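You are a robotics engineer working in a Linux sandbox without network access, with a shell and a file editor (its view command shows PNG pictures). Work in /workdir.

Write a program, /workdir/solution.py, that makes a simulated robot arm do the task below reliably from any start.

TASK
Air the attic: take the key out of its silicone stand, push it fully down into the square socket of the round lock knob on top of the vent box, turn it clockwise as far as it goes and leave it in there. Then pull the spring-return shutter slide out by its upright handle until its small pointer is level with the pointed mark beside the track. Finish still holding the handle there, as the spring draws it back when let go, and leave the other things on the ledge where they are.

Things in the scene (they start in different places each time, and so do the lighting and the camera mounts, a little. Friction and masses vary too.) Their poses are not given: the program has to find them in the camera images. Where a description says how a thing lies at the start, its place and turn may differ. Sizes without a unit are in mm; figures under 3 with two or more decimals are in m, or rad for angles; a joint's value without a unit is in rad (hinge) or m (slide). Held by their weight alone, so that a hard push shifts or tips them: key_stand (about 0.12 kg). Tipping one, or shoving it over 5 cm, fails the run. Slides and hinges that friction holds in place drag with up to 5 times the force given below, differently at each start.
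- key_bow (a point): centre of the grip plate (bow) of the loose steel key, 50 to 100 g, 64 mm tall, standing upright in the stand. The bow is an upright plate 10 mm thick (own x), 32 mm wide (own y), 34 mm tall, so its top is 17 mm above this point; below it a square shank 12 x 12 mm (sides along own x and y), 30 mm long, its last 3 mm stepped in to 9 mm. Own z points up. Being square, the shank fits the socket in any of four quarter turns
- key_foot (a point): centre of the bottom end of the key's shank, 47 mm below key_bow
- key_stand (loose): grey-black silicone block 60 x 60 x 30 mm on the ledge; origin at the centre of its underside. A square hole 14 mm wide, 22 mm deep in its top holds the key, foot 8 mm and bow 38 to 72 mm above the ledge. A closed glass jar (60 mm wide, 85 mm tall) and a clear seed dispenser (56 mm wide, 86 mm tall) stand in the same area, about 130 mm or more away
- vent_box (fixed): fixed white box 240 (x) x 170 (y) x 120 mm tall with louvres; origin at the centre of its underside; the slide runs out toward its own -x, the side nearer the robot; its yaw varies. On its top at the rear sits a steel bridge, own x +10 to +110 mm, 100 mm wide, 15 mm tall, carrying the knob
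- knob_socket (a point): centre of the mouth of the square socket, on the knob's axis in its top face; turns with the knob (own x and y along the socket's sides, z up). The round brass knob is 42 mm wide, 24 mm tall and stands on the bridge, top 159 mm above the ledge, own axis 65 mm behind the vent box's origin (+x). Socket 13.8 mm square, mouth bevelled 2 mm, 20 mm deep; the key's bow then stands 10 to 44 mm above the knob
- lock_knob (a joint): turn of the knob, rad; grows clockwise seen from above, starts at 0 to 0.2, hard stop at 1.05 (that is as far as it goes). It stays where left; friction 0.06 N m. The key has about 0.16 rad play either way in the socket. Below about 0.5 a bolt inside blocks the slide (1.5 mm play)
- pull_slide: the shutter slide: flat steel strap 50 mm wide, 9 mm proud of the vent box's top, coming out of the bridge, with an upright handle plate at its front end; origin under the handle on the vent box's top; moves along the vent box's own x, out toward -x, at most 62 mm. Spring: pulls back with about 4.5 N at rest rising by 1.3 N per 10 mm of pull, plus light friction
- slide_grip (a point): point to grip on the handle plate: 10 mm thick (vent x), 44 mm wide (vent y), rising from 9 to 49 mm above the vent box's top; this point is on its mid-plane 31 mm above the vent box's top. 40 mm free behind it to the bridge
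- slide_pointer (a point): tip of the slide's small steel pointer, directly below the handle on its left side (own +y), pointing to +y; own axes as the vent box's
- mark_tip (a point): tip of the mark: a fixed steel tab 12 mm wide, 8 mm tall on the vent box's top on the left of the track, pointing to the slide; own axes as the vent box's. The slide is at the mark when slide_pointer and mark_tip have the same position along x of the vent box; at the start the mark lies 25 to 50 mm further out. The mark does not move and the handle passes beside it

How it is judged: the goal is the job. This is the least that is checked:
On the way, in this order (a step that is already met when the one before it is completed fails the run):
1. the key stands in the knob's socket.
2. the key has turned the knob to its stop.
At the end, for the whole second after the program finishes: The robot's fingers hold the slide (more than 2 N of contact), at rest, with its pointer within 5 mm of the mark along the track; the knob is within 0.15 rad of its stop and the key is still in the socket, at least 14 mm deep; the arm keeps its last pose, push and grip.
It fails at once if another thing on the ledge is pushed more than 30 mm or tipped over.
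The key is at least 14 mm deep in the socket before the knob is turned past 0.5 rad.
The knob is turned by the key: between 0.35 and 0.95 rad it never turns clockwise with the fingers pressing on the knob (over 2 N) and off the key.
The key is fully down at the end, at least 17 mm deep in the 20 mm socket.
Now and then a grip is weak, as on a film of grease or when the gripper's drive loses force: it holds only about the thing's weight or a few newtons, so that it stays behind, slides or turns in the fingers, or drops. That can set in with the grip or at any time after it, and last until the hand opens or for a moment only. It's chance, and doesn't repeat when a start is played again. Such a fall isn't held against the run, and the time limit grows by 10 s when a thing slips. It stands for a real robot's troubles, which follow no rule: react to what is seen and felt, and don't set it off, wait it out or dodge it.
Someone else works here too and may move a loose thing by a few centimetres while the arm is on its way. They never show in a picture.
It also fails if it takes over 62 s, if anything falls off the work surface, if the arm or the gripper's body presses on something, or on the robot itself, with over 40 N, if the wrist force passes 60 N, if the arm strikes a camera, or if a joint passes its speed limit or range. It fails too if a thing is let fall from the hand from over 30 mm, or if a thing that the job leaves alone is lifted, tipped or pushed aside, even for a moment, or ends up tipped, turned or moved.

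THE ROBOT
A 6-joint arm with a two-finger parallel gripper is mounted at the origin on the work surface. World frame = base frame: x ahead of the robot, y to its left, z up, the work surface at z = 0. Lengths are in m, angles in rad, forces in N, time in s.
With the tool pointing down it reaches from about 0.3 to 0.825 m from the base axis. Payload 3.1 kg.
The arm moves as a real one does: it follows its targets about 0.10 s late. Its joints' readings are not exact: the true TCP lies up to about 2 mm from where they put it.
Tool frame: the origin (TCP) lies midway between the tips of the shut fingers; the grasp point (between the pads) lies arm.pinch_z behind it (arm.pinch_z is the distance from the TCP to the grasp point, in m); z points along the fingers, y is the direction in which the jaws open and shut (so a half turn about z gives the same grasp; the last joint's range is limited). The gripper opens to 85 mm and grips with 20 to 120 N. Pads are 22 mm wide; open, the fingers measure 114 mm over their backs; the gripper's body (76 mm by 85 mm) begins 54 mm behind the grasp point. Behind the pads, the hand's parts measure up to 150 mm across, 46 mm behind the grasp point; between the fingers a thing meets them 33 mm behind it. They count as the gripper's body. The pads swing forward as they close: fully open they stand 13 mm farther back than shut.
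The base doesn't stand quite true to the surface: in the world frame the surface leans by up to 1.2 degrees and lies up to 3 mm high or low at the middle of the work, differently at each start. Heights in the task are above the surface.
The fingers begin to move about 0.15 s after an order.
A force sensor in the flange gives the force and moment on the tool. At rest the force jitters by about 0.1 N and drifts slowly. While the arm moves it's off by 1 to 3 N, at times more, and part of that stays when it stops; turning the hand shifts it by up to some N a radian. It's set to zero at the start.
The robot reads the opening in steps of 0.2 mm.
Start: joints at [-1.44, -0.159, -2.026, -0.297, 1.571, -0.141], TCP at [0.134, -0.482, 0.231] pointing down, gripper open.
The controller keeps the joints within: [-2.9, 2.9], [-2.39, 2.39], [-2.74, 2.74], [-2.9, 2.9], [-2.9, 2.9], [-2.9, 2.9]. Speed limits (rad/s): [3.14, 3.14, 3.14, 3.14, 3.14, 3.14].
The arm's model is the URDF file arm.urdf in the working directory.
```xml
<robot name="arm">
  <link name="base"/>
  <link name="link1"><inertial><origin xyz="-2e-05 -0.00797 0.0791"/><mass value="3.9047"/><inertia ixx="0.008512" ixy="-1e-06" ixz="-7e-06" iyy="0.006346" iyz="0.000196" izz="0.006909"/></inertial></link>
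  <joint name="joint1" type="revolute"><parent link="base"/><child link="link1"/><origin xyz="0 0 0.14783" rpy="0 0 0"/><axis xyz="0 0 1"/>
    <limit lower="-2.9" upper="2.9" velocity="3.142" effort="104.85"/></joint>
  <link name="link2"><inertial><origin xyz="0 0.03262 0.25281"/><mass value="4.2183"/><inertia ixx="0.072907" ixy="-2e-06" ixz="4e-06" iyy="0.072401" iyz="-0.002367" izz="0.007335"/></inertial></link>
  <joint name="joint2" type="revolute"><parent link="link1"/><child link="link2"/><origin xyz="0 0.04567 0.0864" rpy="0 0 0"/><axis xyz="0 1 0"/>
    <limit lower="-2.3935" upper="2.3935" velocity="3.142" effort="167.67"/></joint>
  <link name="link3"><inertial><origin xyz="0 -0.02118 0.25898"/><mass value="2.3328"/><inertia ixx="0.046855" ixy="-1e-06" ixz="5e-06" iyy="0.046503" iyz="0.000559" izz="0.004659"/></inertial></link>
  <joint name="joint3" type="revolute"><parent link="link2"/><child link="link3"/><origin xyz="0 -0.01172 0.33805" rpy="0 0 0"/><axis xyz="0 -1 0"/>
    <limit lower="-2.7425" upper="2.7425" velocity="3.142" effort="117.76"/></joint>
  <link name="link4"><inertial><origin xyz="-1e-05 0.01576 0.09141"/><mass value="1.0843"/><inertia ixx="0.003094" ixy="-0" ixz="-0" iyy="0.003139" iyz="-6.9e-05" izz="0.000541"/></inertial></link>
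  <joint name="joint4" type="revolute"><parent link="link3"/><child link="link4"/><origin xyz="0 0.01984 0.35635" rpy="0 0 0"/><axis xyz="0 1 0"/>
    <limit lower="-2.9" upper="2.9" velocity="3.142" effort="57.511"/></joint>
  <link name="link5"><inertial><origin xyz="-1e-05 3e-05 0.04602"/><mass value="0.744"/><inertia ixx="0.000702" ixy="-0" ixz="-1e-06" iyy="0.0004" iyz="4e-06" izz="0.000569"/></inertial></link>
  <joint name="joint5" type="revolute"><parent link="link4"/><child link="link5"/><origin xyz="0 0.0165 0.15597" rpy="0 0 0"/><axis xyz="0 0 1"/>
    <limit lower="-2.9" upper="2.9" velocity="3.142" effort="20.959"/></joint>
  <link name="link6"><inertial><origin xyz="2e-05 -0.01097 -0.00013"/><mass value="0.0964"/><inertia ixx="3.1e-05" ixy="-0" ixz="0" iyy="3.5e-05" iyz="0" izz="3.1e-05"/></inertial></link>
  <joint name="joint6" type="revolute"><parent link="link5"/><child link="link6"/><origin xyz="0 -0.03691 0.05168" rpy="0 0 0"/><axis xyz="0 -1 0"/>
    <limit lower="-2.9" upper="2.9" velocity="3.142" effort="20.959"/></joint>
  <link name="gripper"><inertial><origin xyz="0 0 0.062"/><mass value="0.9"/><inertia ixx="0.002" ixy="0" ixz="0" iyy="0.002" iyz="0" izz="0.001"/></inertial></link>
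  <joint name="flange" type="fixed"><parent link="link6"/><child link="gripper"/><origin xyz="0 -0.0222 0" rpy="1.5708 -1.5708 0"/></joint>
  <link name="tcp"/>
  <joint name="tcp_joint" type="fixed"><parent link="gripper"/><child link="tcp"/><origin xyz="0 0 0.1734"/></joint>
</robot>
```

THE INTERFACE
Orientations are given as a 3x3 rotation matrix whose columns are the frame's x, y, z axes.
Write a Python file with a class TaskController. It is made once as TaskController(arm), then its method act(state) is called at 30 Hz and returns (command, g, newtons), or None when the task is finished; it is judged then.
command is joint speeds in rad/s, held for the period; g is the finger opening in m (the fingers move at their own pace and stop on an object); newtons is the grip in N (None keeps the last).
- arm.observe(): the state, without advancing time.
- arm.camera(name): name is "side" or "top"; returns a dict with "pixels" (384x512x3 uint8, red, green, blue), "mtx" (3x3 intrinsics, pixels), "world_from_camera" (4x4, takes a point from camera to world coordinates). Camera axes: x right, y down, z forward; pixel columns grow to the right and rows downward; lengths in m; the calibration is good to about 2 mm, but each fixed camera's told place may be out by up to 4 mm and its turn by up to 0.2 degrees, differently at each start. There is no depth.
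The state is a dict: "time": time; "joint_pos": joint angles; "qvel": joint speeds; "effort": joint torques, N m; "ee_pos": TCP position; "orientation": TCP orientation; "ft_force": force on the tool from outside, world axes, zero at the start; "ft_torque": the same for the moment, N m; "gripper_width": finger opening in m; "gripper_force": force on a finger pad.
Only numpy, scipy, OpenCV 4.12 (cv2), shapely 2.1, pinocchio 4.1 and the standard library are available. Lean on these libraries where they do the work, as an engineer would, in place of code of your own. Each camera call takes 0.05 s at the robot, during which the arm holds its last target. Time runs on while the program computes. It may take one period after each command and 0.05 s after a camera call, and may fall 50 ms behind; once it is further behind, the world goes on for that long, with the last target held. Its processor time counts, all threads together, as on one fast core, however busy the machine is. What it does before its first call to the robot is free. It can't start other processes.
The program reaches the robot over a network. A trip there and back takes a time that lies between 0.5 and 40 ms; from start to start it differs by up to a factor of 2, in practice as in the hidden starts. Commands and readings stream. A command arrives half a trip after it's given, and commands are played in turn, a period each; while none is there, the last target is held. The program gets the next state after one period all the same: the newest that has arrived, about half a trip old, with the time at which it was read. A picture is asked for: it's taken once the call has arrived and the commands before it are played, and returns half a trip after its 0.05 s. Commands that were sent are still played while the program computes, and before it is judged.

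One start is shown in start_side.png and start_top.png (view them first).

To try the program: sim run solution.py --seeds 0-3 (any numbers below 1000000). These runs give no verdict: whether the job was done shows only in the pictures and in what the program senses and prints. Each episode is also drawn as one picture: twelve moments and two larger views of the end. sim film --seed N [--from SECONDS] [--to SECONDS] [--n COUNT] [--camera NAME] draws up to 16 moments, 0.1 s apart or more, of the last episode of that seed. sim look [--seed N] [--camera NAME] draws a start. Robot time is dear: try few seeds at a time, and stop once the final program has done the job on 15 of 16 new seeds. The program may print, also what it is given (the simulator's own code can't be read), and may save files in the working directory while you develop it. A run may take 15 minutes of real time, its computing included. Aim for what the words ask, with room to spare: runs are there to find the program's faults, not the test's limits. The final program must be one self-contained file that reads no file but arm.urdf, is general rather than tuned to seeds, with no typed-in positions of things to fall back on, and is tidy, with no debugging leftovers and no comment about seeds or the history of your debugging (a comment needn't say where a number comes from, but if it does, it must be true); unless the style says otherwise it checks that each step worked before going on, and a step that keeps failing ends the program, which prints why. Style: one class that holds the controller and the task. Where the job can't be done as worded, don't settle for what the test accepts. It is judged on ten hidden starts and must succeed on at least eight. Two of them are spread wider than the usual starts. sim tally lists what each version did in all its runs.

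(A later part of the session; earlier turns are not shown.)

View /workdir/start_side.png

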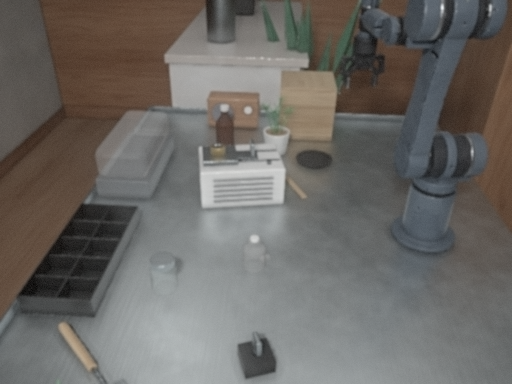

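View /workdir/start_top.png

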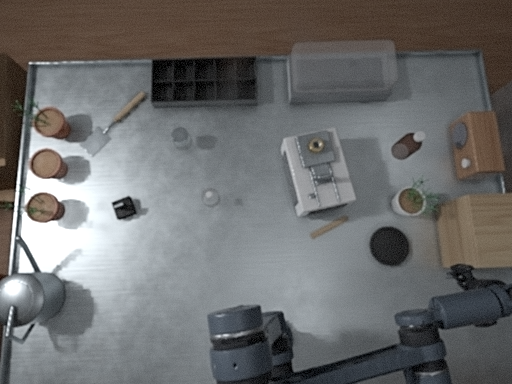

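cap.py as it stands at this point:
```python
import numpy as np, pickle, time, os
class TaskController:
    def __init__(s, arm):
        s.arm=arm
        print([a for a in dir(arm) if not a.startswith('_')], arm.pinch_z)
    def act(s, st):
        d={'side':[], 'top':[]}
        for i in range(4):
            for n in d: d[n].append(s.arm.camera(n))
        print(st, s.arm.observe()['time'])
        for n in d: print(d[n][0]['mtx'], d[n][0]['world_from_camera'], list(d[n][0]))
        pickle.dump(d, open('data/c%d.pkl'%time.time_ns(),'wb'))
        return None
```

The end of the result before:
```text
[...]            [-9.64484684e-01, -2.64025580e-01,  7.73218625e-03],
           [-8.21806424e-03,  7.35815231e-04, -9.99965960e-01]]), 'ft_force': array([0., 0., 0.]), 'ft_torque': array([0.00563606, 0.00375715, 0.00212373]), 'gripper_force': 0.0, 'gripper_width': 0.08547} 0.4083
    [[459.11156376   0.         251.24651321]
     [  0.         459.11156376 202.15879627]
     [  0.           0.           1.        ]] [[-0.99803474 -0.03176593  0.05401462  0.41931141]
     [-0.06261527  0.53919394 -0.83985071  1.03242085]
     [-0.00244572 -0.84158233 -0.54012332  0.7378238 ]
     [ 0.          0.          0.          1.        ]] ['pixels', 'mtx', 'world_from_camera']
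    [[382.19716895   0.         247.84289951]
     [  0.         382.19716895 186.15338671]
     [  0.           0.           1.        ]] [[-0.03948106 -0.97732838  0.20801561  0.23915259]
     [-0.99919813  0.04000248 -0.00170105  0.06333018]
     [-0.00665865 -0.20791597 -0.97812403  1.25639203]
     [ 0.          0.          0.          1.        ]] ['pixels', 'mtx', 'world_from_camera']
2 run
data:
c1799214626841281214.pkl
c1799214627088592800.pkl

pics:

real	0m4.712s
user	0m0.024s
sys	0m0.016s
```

```bash
cd /workdir; sed -i '/print(/d' cap.py; sim run cap.py --seeds 2-19 | tail -1; i=0; for f in $(ls data/c*.pkl); do mv $f data/s$i.pkl; i=$((i+1)); done; ls data pics; cat > view.py <<'E'
import pickle,cv2,numpy as np
D=[pickle.load(open(f'data/s{i}.pkl','rb')) for i in range(20)]
for n in ['top','side']:
  for k in range(2):
    ims=[D[i][n][0]['pixels'][:,:,::-1] for i in range(k*9,k*9+9)]
    cv2.imwrite(f'/tmp/{n}{k}.png',np.vstack([np.hstack(ims[r*3:r*3+3]) for r in range(3)]))
for d in D[:5]:
  for n in d:
    a=np.array([c['pixels'] for c in d[n]],float); print(n,a.std(0,ddof=1).mean(),a.mean((1,2,3)))
E
python view.py
```

View /tmp/top0.png

View /tmp/side0.png

View /tmp/top1.png

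View /tmp/side1.png

```text
18 run
data:
s0.pkl
s1.pkl
s10.pkl
s11.pkl
s12.pkl
s13.pkl
s14.pkl
s15.pkl
s16.pkl
s17.pkl
s18.pkl
s19.pkl
s2.pkl
s3.pkl
s4.pkl
s5.pkl
s6.pkl
s7.pkl
s8.pkl
s9.pkl

pics:
side 1.499117967554515 [128.61927287 128.61216566 128.61010742 128.61336263]
top 2.652648167878914 [121.53145176 121.53998481 121.54051378 121.54041206]
side 1.6033814928542736 [116.07113647 116.06969028 116.06985135 116.07196723]
top 3.011691593676798 [110.46491326 110.46250746 110.47011481 110.46113417]
side 1.5483165200953788 [121.62939114 121.63054064 121.63413154 121.62450663]
top 3.4042724691457398 [91.43623013 91.44503615 91.4498664  91.44302538]
side 1.4699773620933003 [127.36441888 127.37467957 127.3648936  127.37090895]
top 2.9612942240649978 [109.53881497 109.53489685 109.54027642 109.53540039]
side 1.6421239009654958 [109.2970598  109.2956526  109.29619005 109.29354011]
top 2.7315835415387957 [121.00416226 121.01816813 121.00975037 121.00688171]
```

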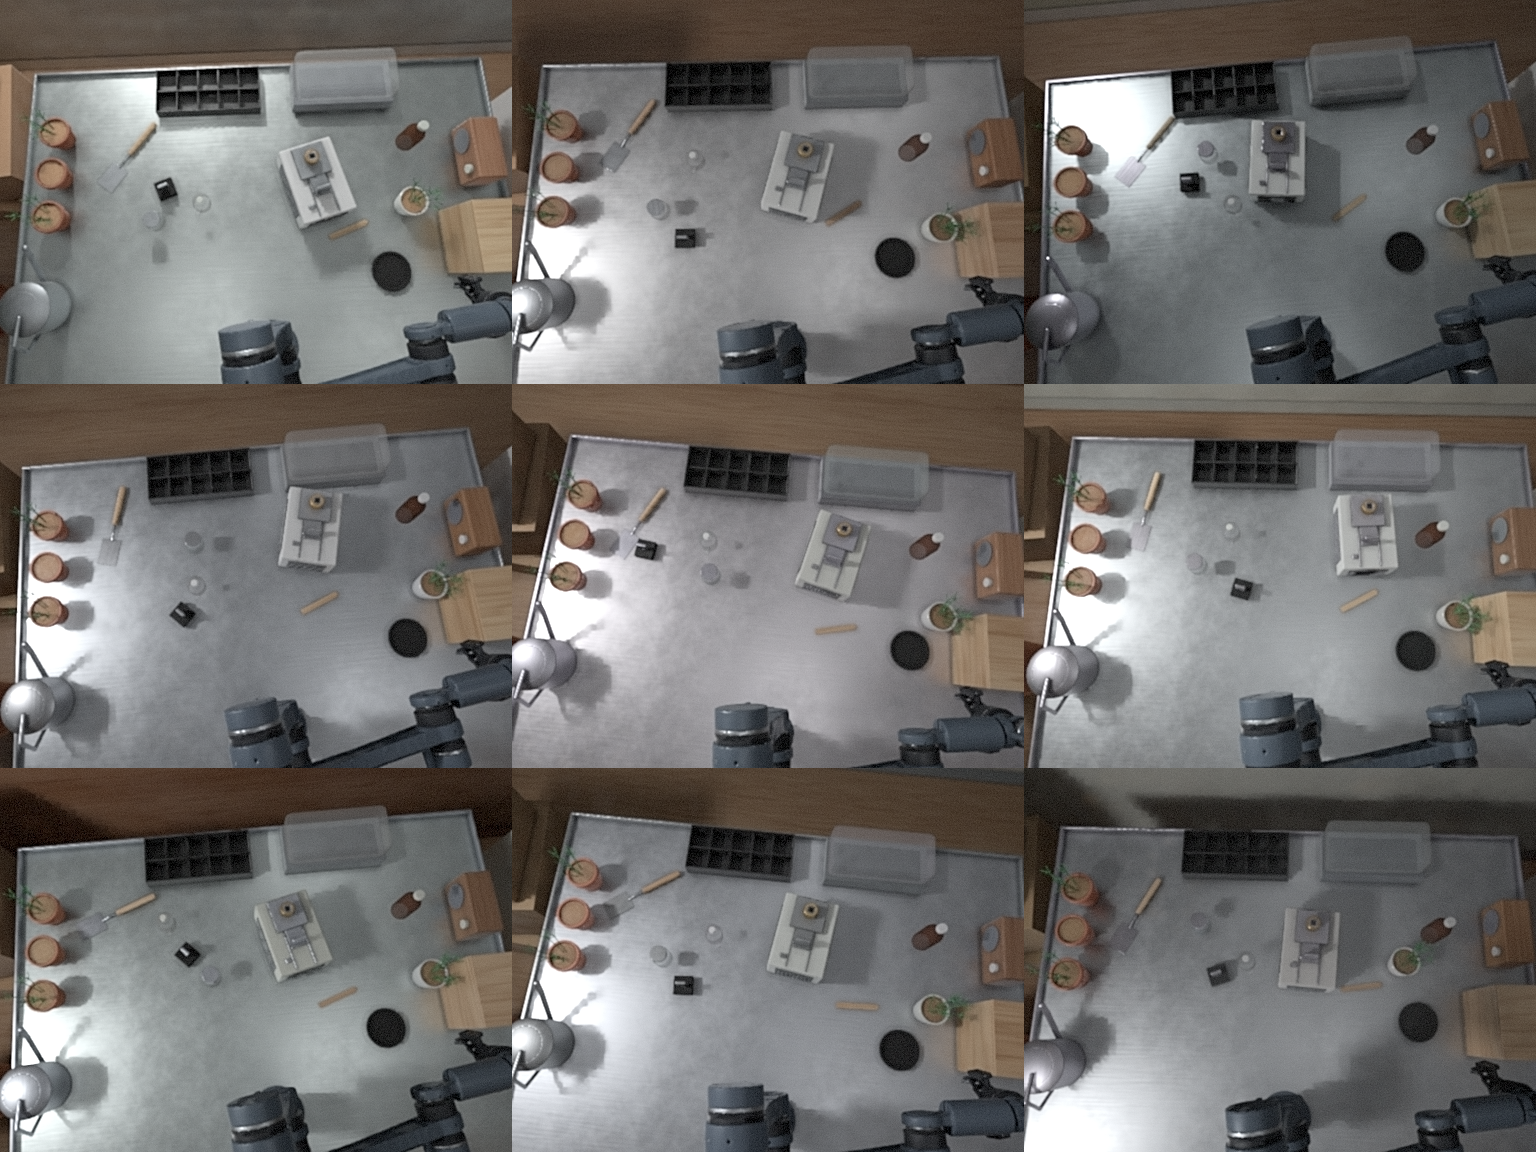

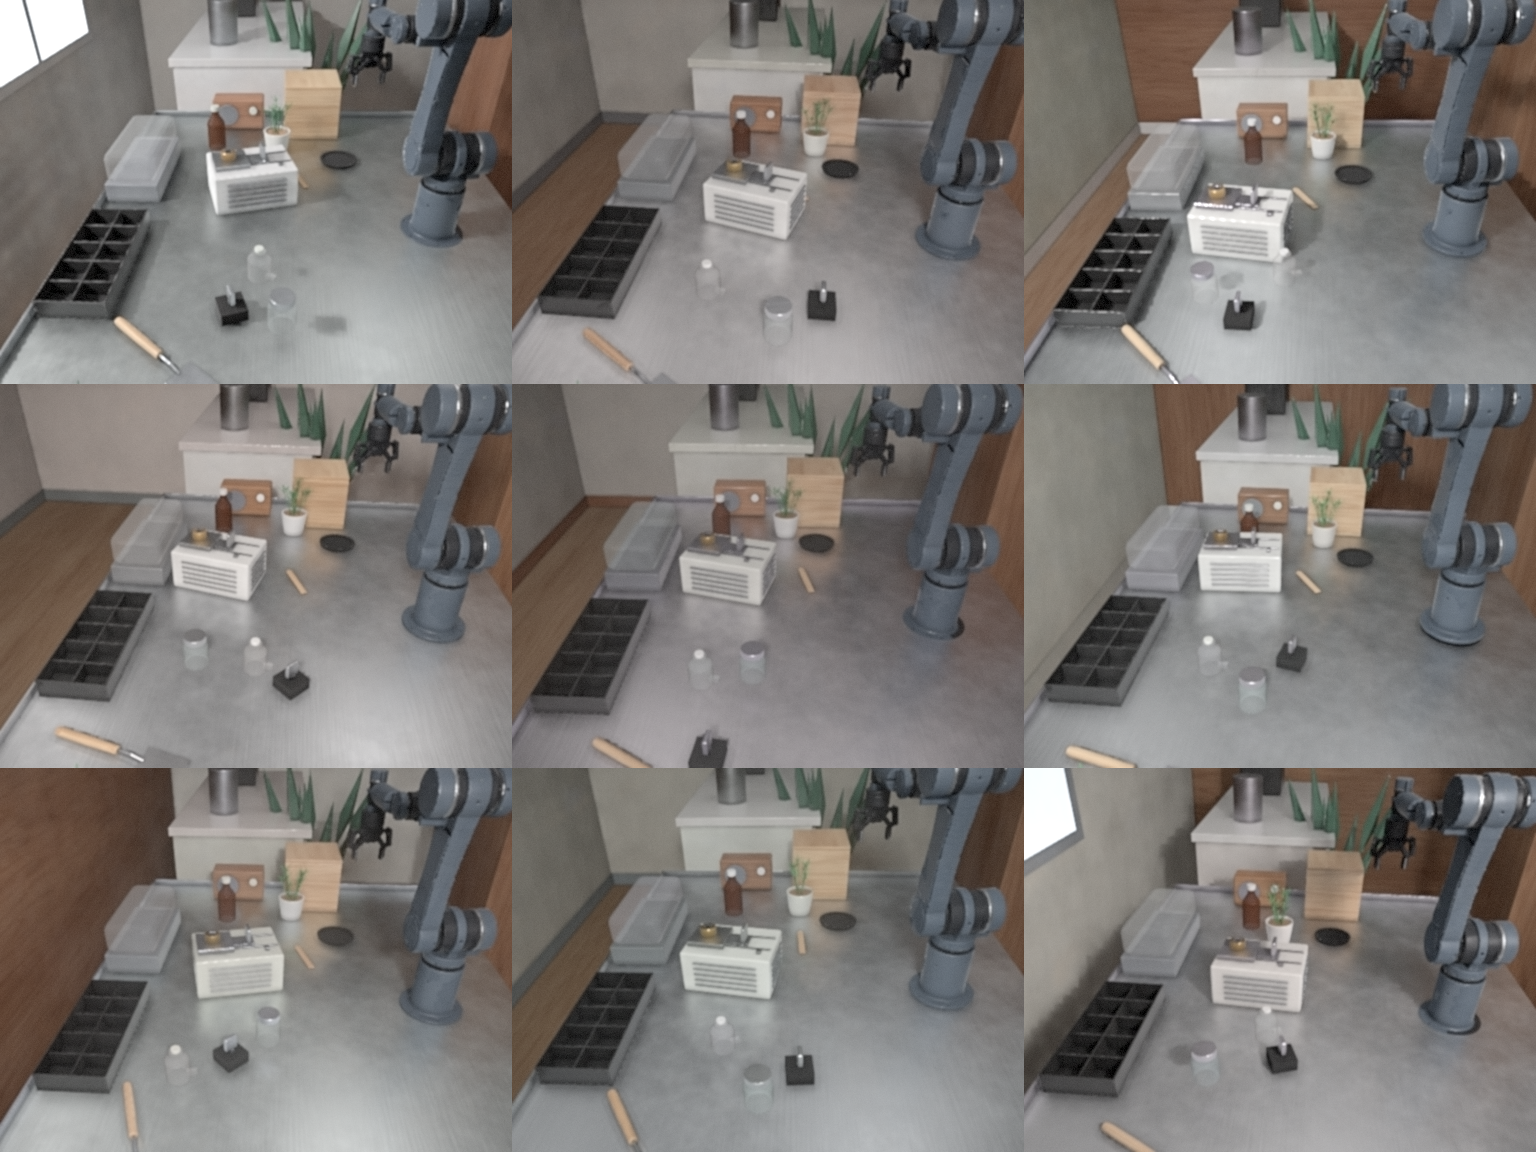

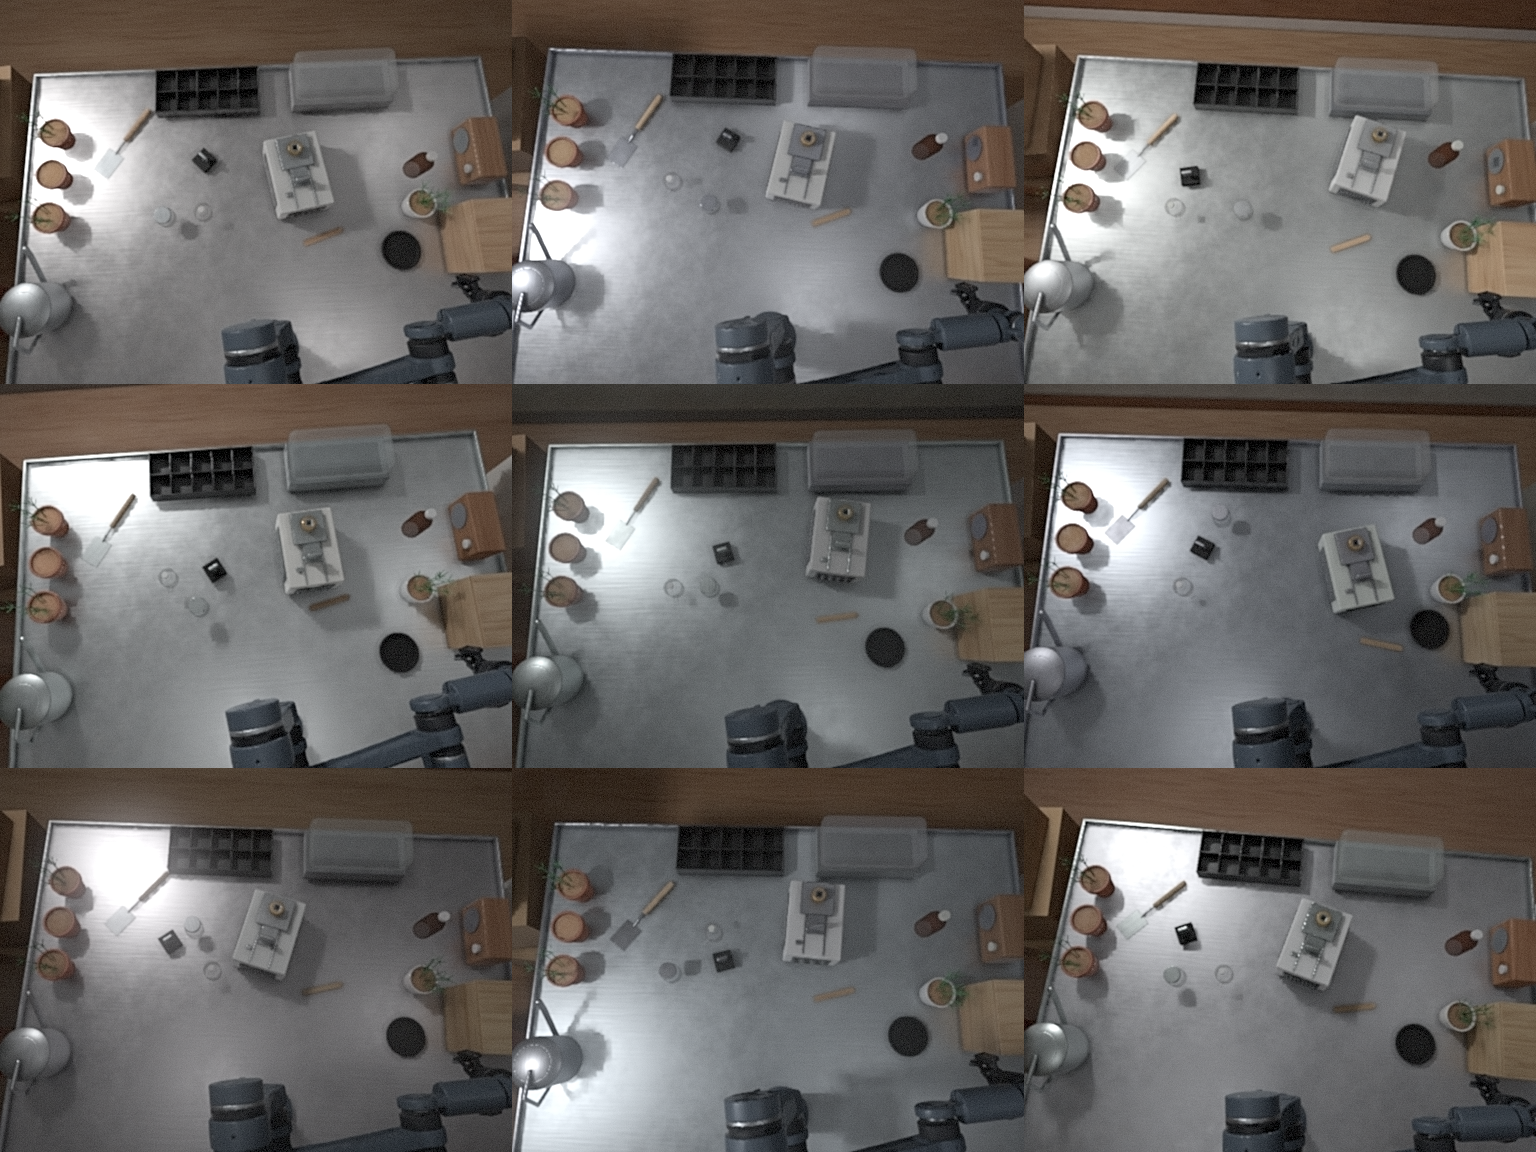

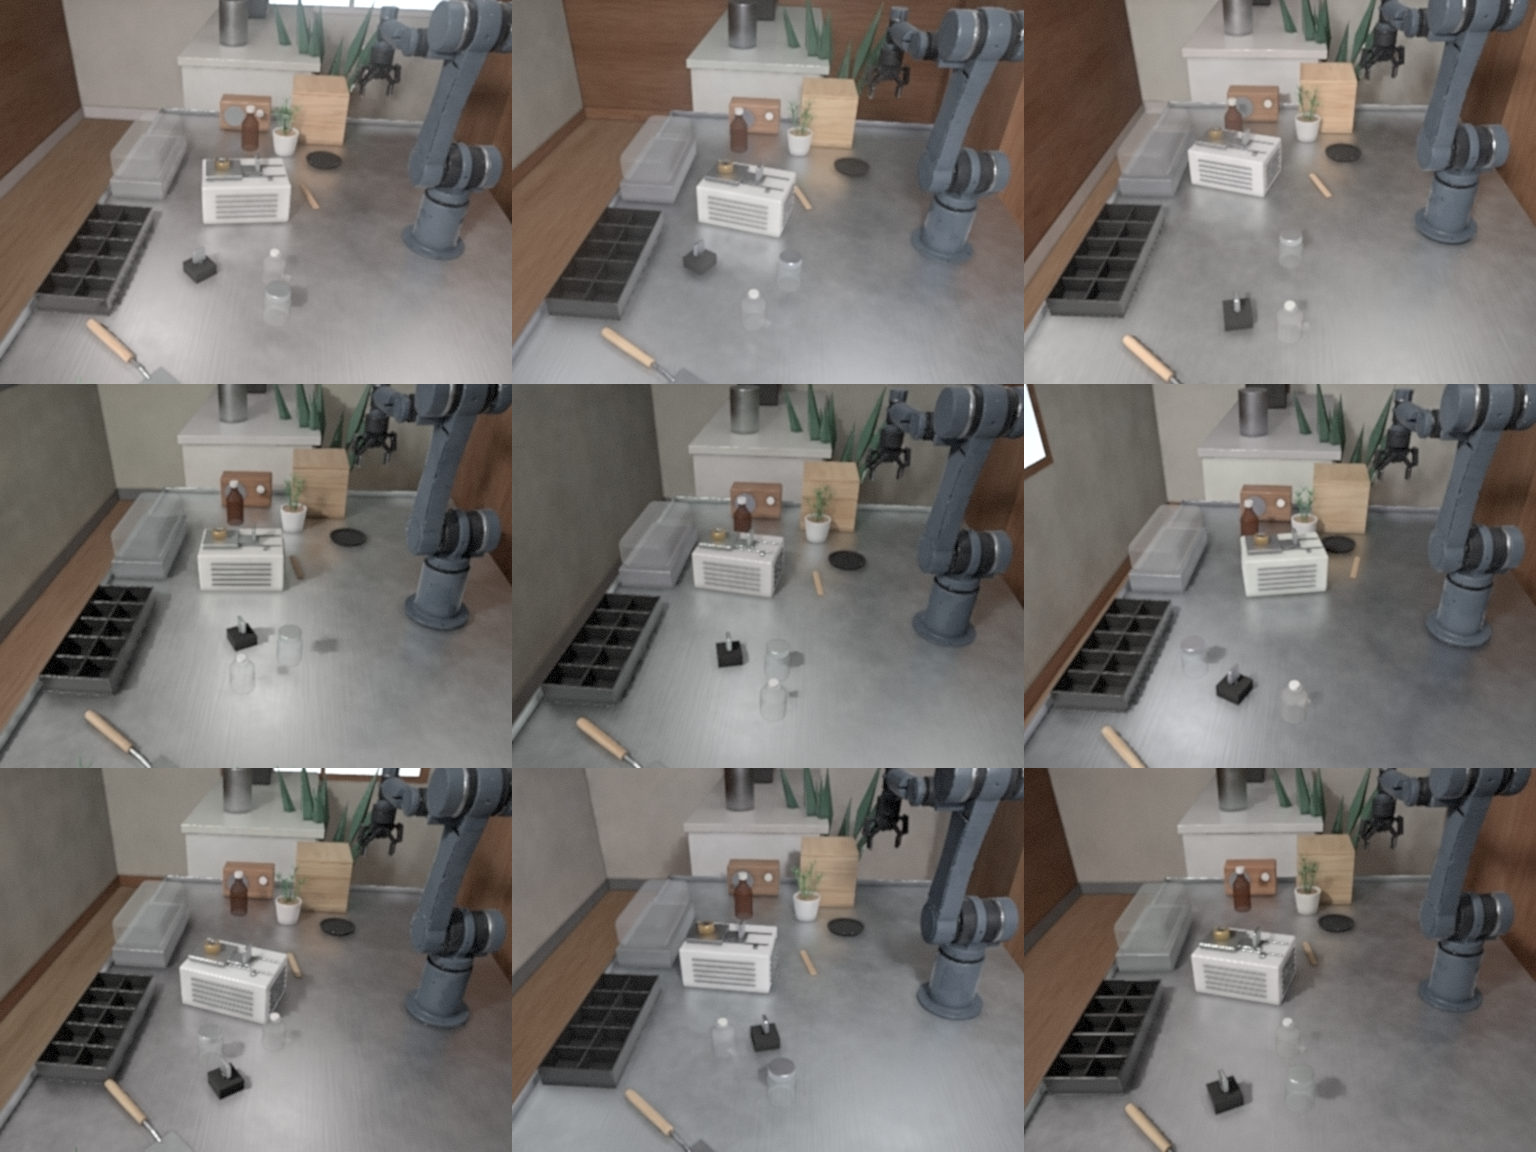

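```bash
cd /workdir; cat > dev.py <<'E'
import pickle,cv2,numpy as np
def load(i):
    d=pickle.load(open(f'data/s{i}.pkl','rb'))
    return {n:dict(img=np.mean([c['pixels'] for c in d[n]],0).astype(np.float32),K=d[n][0]['mtx'],T=d[n][0]['world_from_camera']) for n in d}
def proj(v,P):
    c=(np.asarray(P)-v['T'][:3,3])@v['T'][:3,:3]; u=c@v['K'].T; return u[...,:2]/u[...,2:]
def samp(v,P,interp=cv2.INTER_CUBIC):
    u=proj(v,P).astype(np.float32); return cv2.remap(v['img'],u[...,0],u[...,1],interp)
def grid(xs,ys,z):
    X,Y=np.meshgrid(xs,ys,indexing='ij'); return np.stack([X,Y,X*0+z],-1)
def Rz(a): c,s=np.cos(a),np.sin(a); return np.array([[c,-s,0],[s,c,0],[0,0,1]])
def mont(ims,n,f):
    ims=[np.clip(i,0,255).astype(np.uint8) for i in ims]
    while len(ims)%n: ims.append(ims[0]*0)
    m=np.vstack([np.hstack(ims[r:r+n]) for r in range(0,len(ims),n)])
    cv2.imwrite(f,m[:,:,::-1] if m.ndim==3 else m)
E
cat > v1.py <<'E'
from dev import *
from scipy import ndimage as ni
ims=[];ims2=[];res=[]
for i in range(20):
    V=load(i);v=V['top']
    G=grid(np.arange(.3,.9,.002),np.arange(-.45,.3,.002),.159); r=samp(v,G)
    y=(np.minimum(r[...,0],r[...,1]*1.15)-r[...,2])/(r.mean(-1)+30)
    s=ni.gaussian_filter(y,4)-ni.gaussian_filter(y,12)
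    pk=np.argwhere((s==ni.maximum_filter(s,15)));pk=pk[np.argsort(-s[tuple(pk.T)])][:6]
    L=grid(np.arange(-.115,.116,.003),np.arange(-.08,.081,.003),.12)
    x_,y_=L[...,0],abs(L[...,1])
    t=1.-(((x_>.01)&(x_<.11)&(y_<.05))|((x_>-.04)&(x_<.02)&(y_<.03)))
    best=[]
    for p in pk:
        c=G[tuple(p)]*[1,1,0]
        best.append(max((np.corrcoef(samp(v,(L-[.065,0,0])@Rz(a).T+c).mean(-1).ravel(),t.ravel())[0,1],a,*c) for a in np.arange(-1,1,.01)))
    print(i,np.round(s[tuple(pk.T)],3),np.round([b[0] for b in best],2),np.round(max(best),3))
    _,a,*c=max(best)
    L=grid(np.arange(.14,-.14,-.0008),np.arange(.11,-.11,-.0008),.12)
    ims.append(samp(v,(L-[.065,0,0])@Rz(a).T+c)*1.3)
    u=proj(V['side'],np.array([-.065,0,.12])@Rz(a).T+c)
    ims2.append(cv2.resize(cv2.getRectSubPix(V['side']['img'],(110,60),tuple(u)),None,fx=4,fy=4,interpolation=cv2.INTER_CUBIC))
mont(ims,5,'/tmp/a.png');mont(ims2,4,'/tmp/b.png')
E
python v1.py
```

View /tmp/a.png

View /tmp/b.png

```text
0 [0.125 0.124 0.12  0.108 0.1   0.087] [ 0.52  0.26 -0.01  0.57  0.55  0.05] [ 0.57  -0.21   0.322 -0.184  0.   ]
1 [0.13  0.118 0.106 0.103 0.089 0.085] [0.64 0.13 0.47 0.41 0.32 0.12] [ 0.64  -0.28   0.566 -0.08   0.   ]
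2 [0.149 0.13  0.107 0.106 0.086 0.082] [ 0.17  0.62 -0.19  0.25  0.18  0.55] [ 0.62  -0.16   0.608  0.016  0.   ]
3 [0.153 0.135 0.126 0.109 0.098 0.098] [0.59 0.51 0.41 0.2  0.33 0.11] [ 0.585 -0.23   0.654 -0.174  0.   ]
4 [0.153 0.138 0.106 0.104 0.088 0.082] [ 0.09  0.53  0.48  0.31  0.45 -0.01] [ 0.528 -0.23   0.612 -0.168  0.   ]
5 [0.135 0.116 0.115 0.113 0.1   0.097] [0.47 0.33 0.25 0.41 0.54 0.21] [ 0.543  0.21   0.588 -0.398  0.   ]
6 [0.122 0.116 0.114 0.103 0.093 0.091] [0.44 0.43 0.29 0.23 0.34 0.1 ] [ 0.436  0.32   0.586 -0.078  0.   ]
7 [0.133 0.131 0.128 0.113 0.11  0.088] [0.62 0.4  0.39 0.14 0.2  0.03] [ 0.625 -0.13   0.602 -0.06   0.   ]
8 [0.114 0.105 0.102 0.099 0.098 0.07 ] [0.27 0.2  0.22 0.39 0.57 0.57] [ 0.573 -0.67   0.54  -0.406  0.   ]
9 [0.115 0.109 0.106 0.102 0.088 0.086] [0.5  0.12 0.3  0.42 0.38 0.1 ] [ 0.504  0.23   0.58  -0.084  0.   ]
10 [0.163 0.136 0.125 0.116 0.103 0.09 ] [0.16 0.61 0.45 0.4  0.2  0.12] [ 0.614 -0.19   0.592 -0.09   0.   ]
11 [0.142 0.12  0.117 0.1   0.091 0.077] [ 0.51  0.35  0.45  0.15  0.5  -0.1 ] [ 0.508 -0.24   0.634 -0.238  0.   ]
12 [0.124 0.11  0.11  0.106 0.104 0.085] [0.47 0.41 0.01 0.52 0.2  0.04] [ 0.522 -0.55   0.366 -0.208  0.   ]
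13 [0.128 0.115 0.106 0.103 0.1   0.09 ] [0.12 0.48 0.35 0.38 0.23 0.05] [ 0.485 -0.06   0.63  -0.188  0.   ]
14 [0.178 0.133 0.105 0.087 0.08  0.07 ] [0.06 0.48 0.29 0.1  0.25 0.24] [ 0.475  0.34   0.53  -0.18   0.   ]
15 [0.107 0.089 0.088 0.083 0.08  0.07 ] [0.49 0.4  0.25 0.48 0.06 0.03] [ 0.491 -0.28   0.586 -0.006  0.   ]
16 [0.13  0.115 0.115 0.115 0.094 0.079] [0.65 0.49 0.37 0.   0.22 0.13] [ 0.645 -0.04   0.632 -0.088  0.   ]
17 [0.131 0.119 0.115 0.09  0.078 0.076] [0.59 0.22 0.44 0.07 0.33 0.07] [ 0.586 -0.26   0.592 -0.072  0.   ]
18 [0.13  0.122 0.121 0.111 0.106 0.093] [ 0.69  0.27  0.31 -0.03  0.31  0.07] [ 0.689 -0.26   0.612 -0.066  0.   ]
19 [0.138 0.119 0.106 0.106 0.092 0.053] [0.56 0.5  0.08 0.32 0.49 0.13] [ 0.556 -0.21   0.574 -0.16   0.   ]
```

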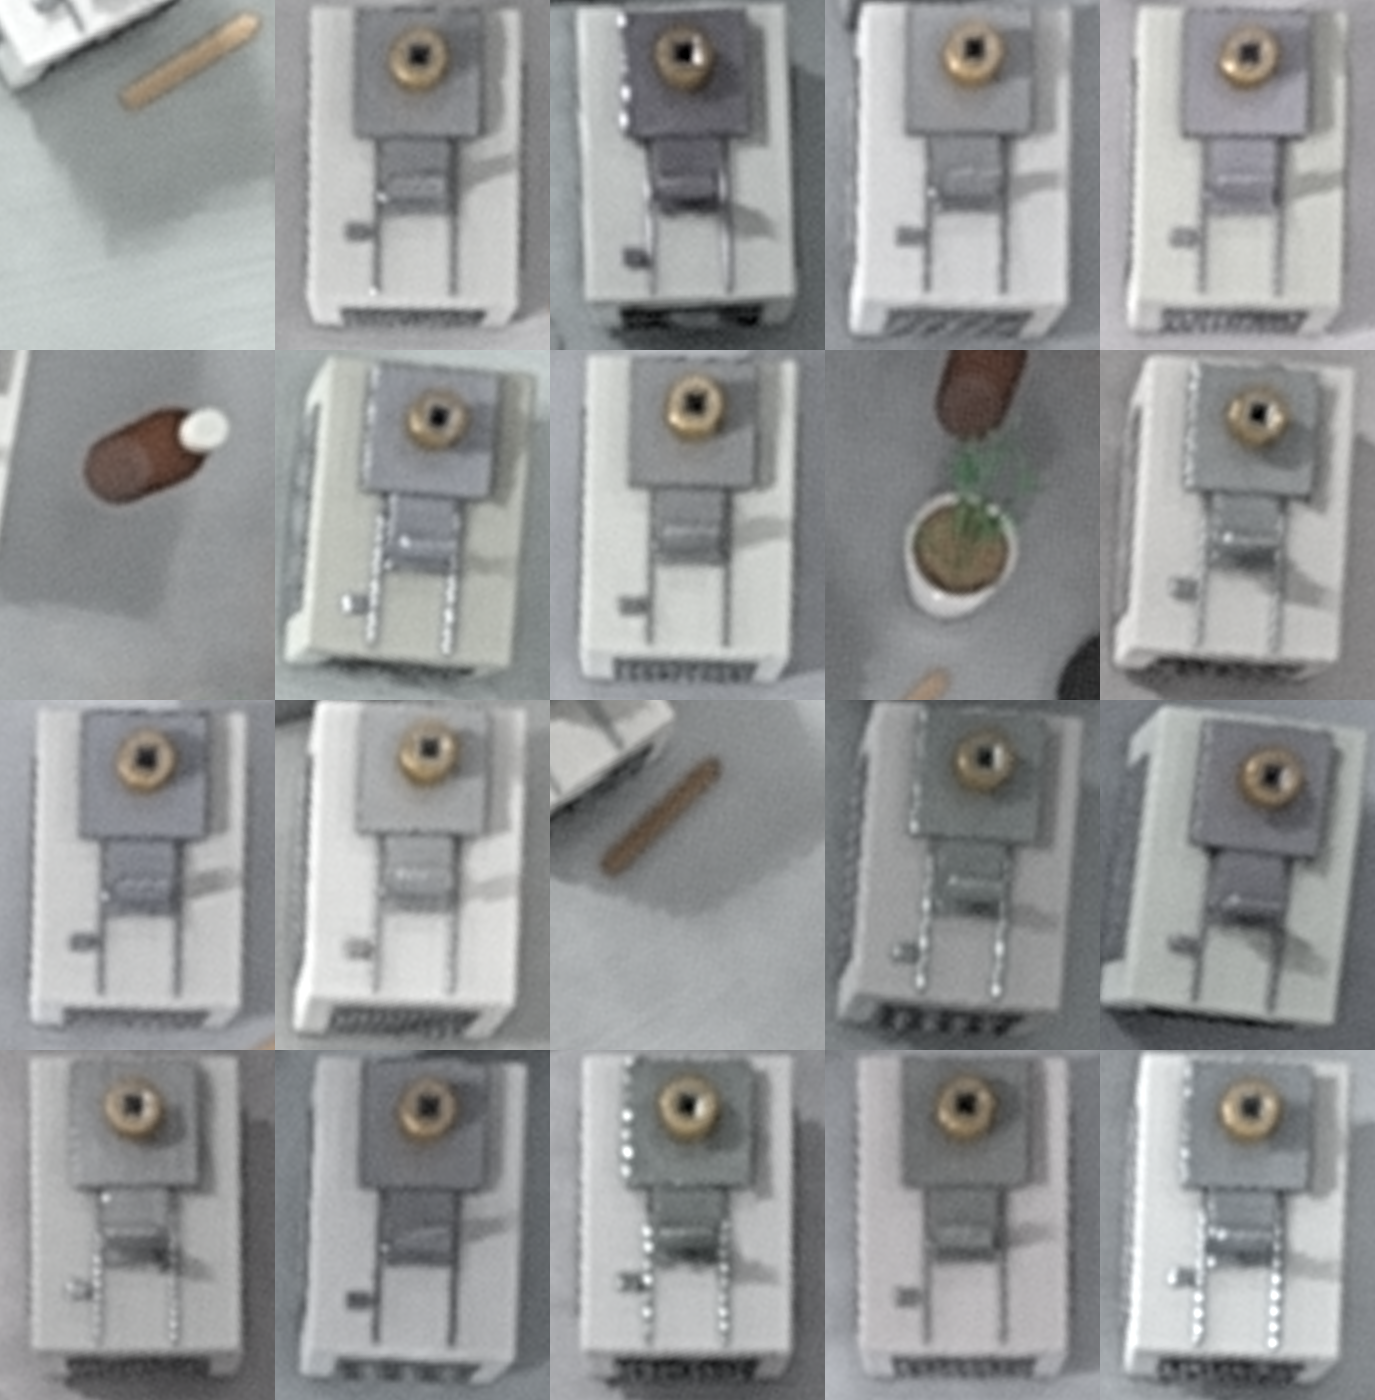

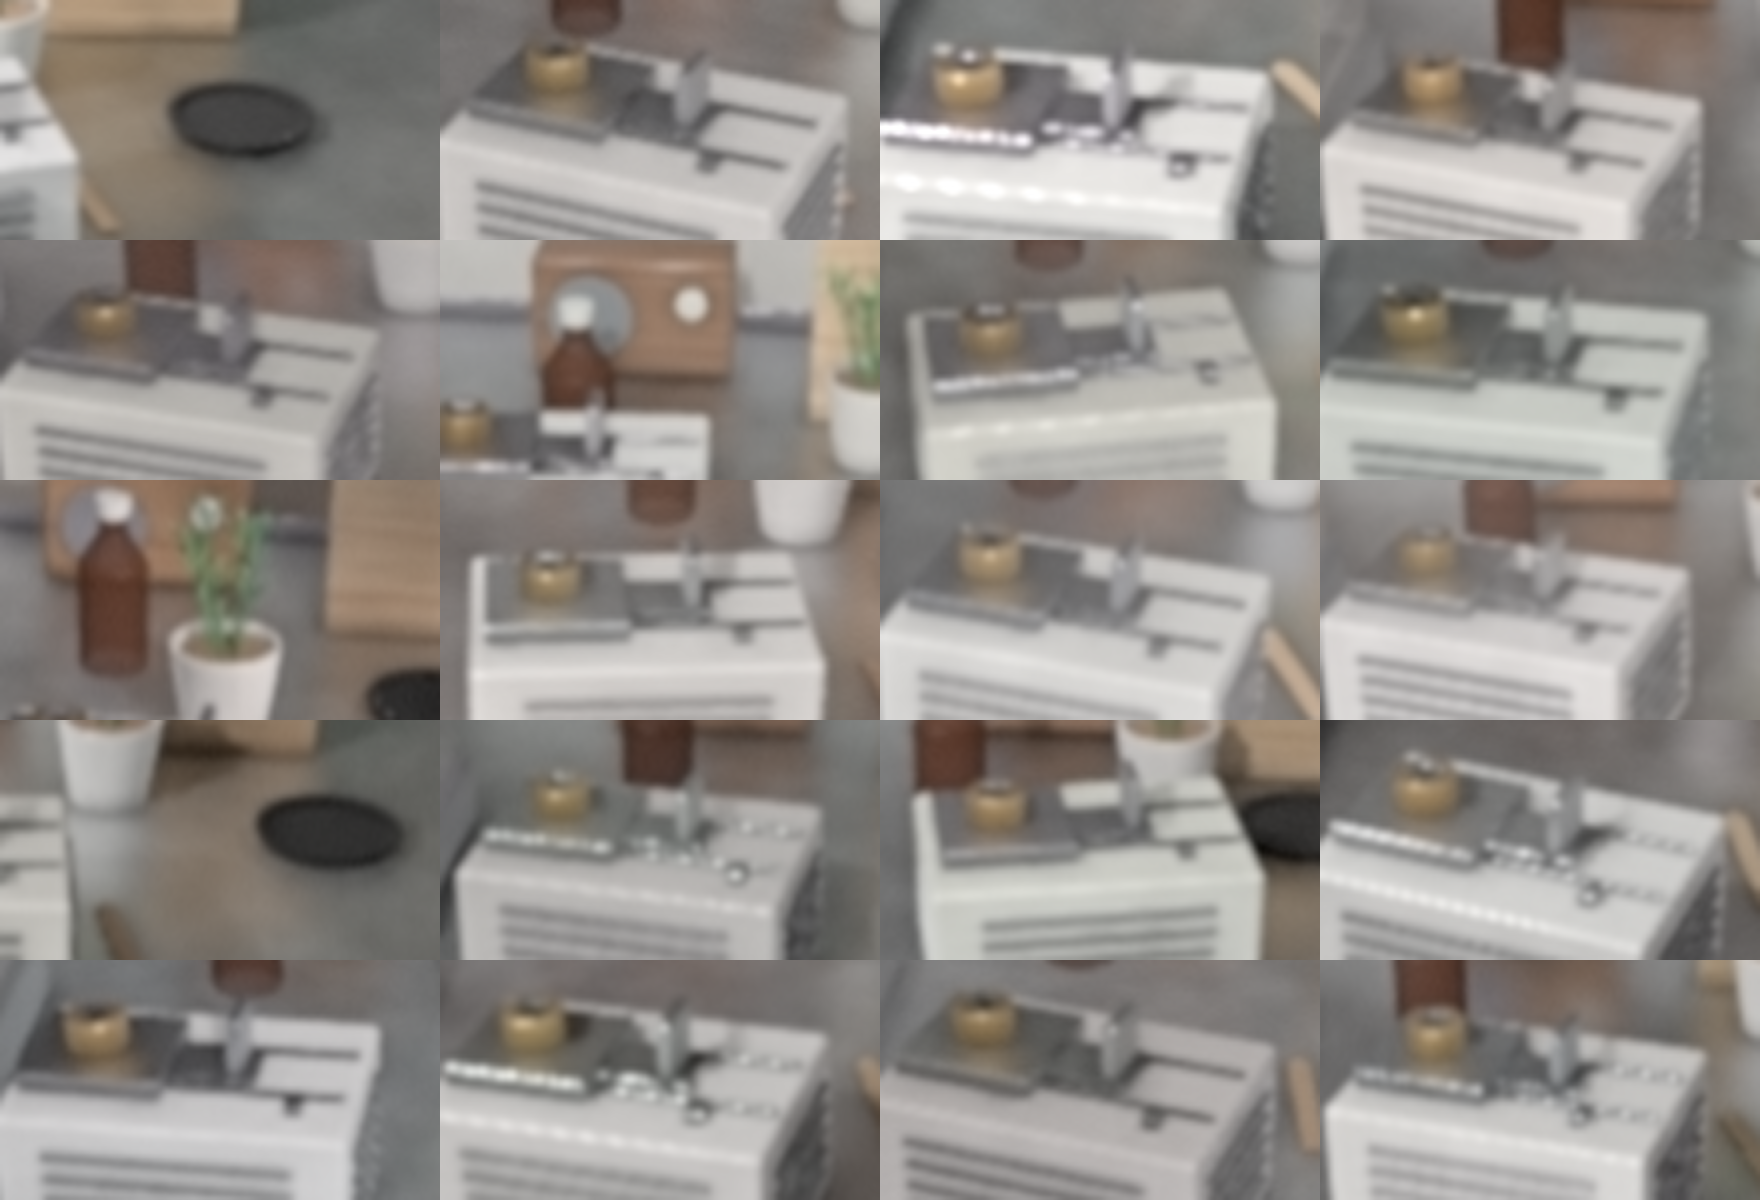

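```bash
cd /workdir; cat > vis.py <<'E'
import cv2, numpy as np
from scipy import ndimage
from scipy.optimize import least_squares
from scipy.special import expit
from dev import *
def block(x0,x1,y0,y1,z0,z1):
    return np.array([[[x,y,z] for x,y in ((x0,y0),(x1,y0),(x1,y1),(x0,y1))] for z in (z0,z1)])*1e-3
def drum(cx,r,z0,z1,n=10):
    a=np.arange(n)*2*np.pi/n; r=r*1.03
    return np.array([np.c_[cx+r*np.cos(a),r*np.sin(a),np.full(n,z)] for z in (z0,z1)])*1e-3
def cover(poly,px,blur):
    e=np.roll(poly,-1,0)-poly
    n=np.c_[-e[:,1],e[:,0]]/(np.hypot(*e.T)[:,None]+1e-9)
    n*=np.sign(np.sum(poly[:,0]*e[:,1]-poly[:,1]*e[:,0]))*1.7/blur
    d=(n.astype(np.float32)@px.T-np.sum(n*poly,1)[:,None].astype(np.float32))
    return d
E
cat > v2.py <<'E'
from dev import *
from scipy import ndimage as ni
ims=[];ims2=[]
for i in range(20):
    V=load(i);v=V['top']
    G=grid(np.arange(.25,.9,.002),np.arange(-.6,.6,.002),.159); r=samp(v,G)
    g=r.mean(-1)
    y=ni.gaussian_filter((np.minimum(r[...,0],r[...,1]*1.15)-r[...,2])/(g+30),1)
    g=ni.gaussian_filter(g,1)
    A=np.arange(8)*np.pi/4
    def ring(im,R): return np.array([np.roll(im,(round(R*np.cos(a)),round(R*np.sin(a))),(0,1)) for a in A])
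    s=np.clip(ring(y,8).mean(0)-ring(y,17).mean(0),0,None)*np.clip(1-g/(ring(g,7).min(0)+1),0,None)
    pk=np.argwhere((s==ni.maximum_filter(s,15))&(s>0));pk=pk[np.argsort(-s[tuple(pk.T)])][:3]
    print(i,s[tuple(pk.T)].round(3),G[tuple(pk[0])])
    G=grid(np.arange(.25,.8,.003),np.arange(-.6,.6,.003),.02); g=np.log(samp(v,G).mean(-1).clip(0)+15)
    def ring(im,R): return np.array([np.roll(im,(round(R*np.cos(a)),round(R*np.sin(a))),(0,1)) for a in np.arange(12)*np.pi/6])
    g=ni.gaussian_filter(g,1)
    s=np.sort(ring(g,19),0)[1]-np.sort(ring(g,7),0)[8]
    pk=np.argwhere((s==ni.maximum_filter(s,15))&(s>0));pk=pk[np.argsort(-s[tuple(pk.T)])][:3]
    print('     ',s[tuple(pk.T)].round(3),G[tuple(pk.T)][:,:2].round(3).tolist())
    c=G[tuple(pk[0])]+[0,0,.02]
    ims.append(np.hstack([cv2.resize(cv2.getRectSubPix(V[n]['img'],(w,w),tuple(proj(V[n],c))),(216,216),interpolation=cv2.INTER_CUBIC) for n,w in (('top',40),('side',54))]))
mont(ims,4,'/tmp/a.png')
E
python v2.py
```

View /tmp/a.png

```text
0 [0.154 0.019 0.017] [ 0.558 -0.132  0.159]
      [0.916 0.482 0.427] [[0.49, 0.33], [0.649, -0.498], [0.778, 0.054]]
1 [0.152 0.022 0.019] [ 0.58  -0.088  0.159]
      [0.882 0.497 0.385] [[0.337, 0.276], [0.619, -0.465], [0.355, -0.507]]
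2 [0.171 0.024 0.016] [0.626 0.014 0.159]
      [1.185 0.674 0.498] [[0.532, 0.309], [0.277, -0.345], [0.778, 0.333]]
3 [0.151 0.024 0.023] [ 0.67  -0.182  0.159]
      [0.908 0.731 0.435] [[0.376, 0.267], [0.271, -0.432], [0.655, -0.522]]
4 [0.124 0.022 0.018] [ 0.628 -0.176  0.159]
      [0.935 0.388 0.34 ] [[0.541, 0.441], [0.634, -0.483], [0.415, -0.522]]
5 [0.111 0.016 0.015] [ 0.656 -0.214  0.159]
      [0.736 0.617 0.612] [[0.418, 0.165], [0.262, -0.372], [0.262, -0.399]]
6 [0.148 0.037 0.021] [ 0.6   -0.086  0.159]
      [0.985 0.388 0.382] [[0.523, 0.231], [0.616, -0.51], [0.262, -0.369]]
7 [0.159 0.019 0.018] [ 0.616 -0.068  0.159]
      [0.966 0.737 0.436] [[0.373, 0.297], [0.277, -0.384], [0.613, -0.471]]
8 [0.073 0.021 0.02 ] [ 0.578 -0.072  0.159]
      [0.651 0.438 0.3  ] [[0.442, 0.213], [0.778, 0.027], [0.601, -0.501]]
9 [0.153 0.028 0.02 ] [ 0.594 -0.088  0.159]
      [0.713 0.566 0.479] [[0.595, 0.186], [0.562, -0.525], [0.778, 0.03]]
10 [0.149 0.02  0.019] [ 0.606 -0.098  0.159]
      [0.677 0.514 0.372] [[0.64, 0.147], [0.628, -0.522], [0.781, 0.021]]
11 [0.113 0.015 0.014] [ 0.65  -0.248  0.159]
      [0.915 0.592 0.463] [[0.517, 0.339], [0.271, -0.399], [0.778, 0.027]]
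12 [0.114 0.019 0.017] [ 0.6   -0.14   0.159]
      [0.937 0.538 0.468] [[0.514, 0.165], [0.619, -0.537], [0.772, 0.042]]
13 [0.11  0.01  0.009] [ 0.644 -0.198  0.159]
      [0.625 0.45  0.395] [[0.55, 0.174], [0.619, -0.48], [0.277, -0.339]]
14 [0.15  0.035 0.018] [ 0.54  -0.192  0.159]
      [0.937 0.587 0.586] [[0.541, 0.276], [0.775, 0.054], [0.775, 0.324]]
15 [0.105 0.026 0.01 ] [ 0.602 -0.01   0.159]
      [0.584 0.371 0.357] [[0.508, 0.324], [0.607, -0.528], [0.772, 0.027]]
16 [0.12  0.015 0.014] [ 0.646 -0.096  0.159]
      [0.658 0.559 0.373] [[0.469, 0.189], [0.274, -0.387], [0.778, 0.027]]
17 [0.165 0.034 0.02 ] [ 0.608 -0.076  0.159]
      [1.412 0.51  0.498] [[0.544, 0.363], [0.601, -0.555], [0.775, 0.033]]
18 [0.16  0.011 0.01 ] [ 0.628 -0.072  0.159]
      [0.752 0.686 0.531] [[0.274, -0.381], [0.349, 0.255], [0.631, -0.48]]
19 [0.142 0.031 0.016] [ 0.586 -0.17   0.159]
      [0.653 0.535 0.517] [[0.502, 0.132], [0.772, 0.036], [0.646, -0.453]]
```

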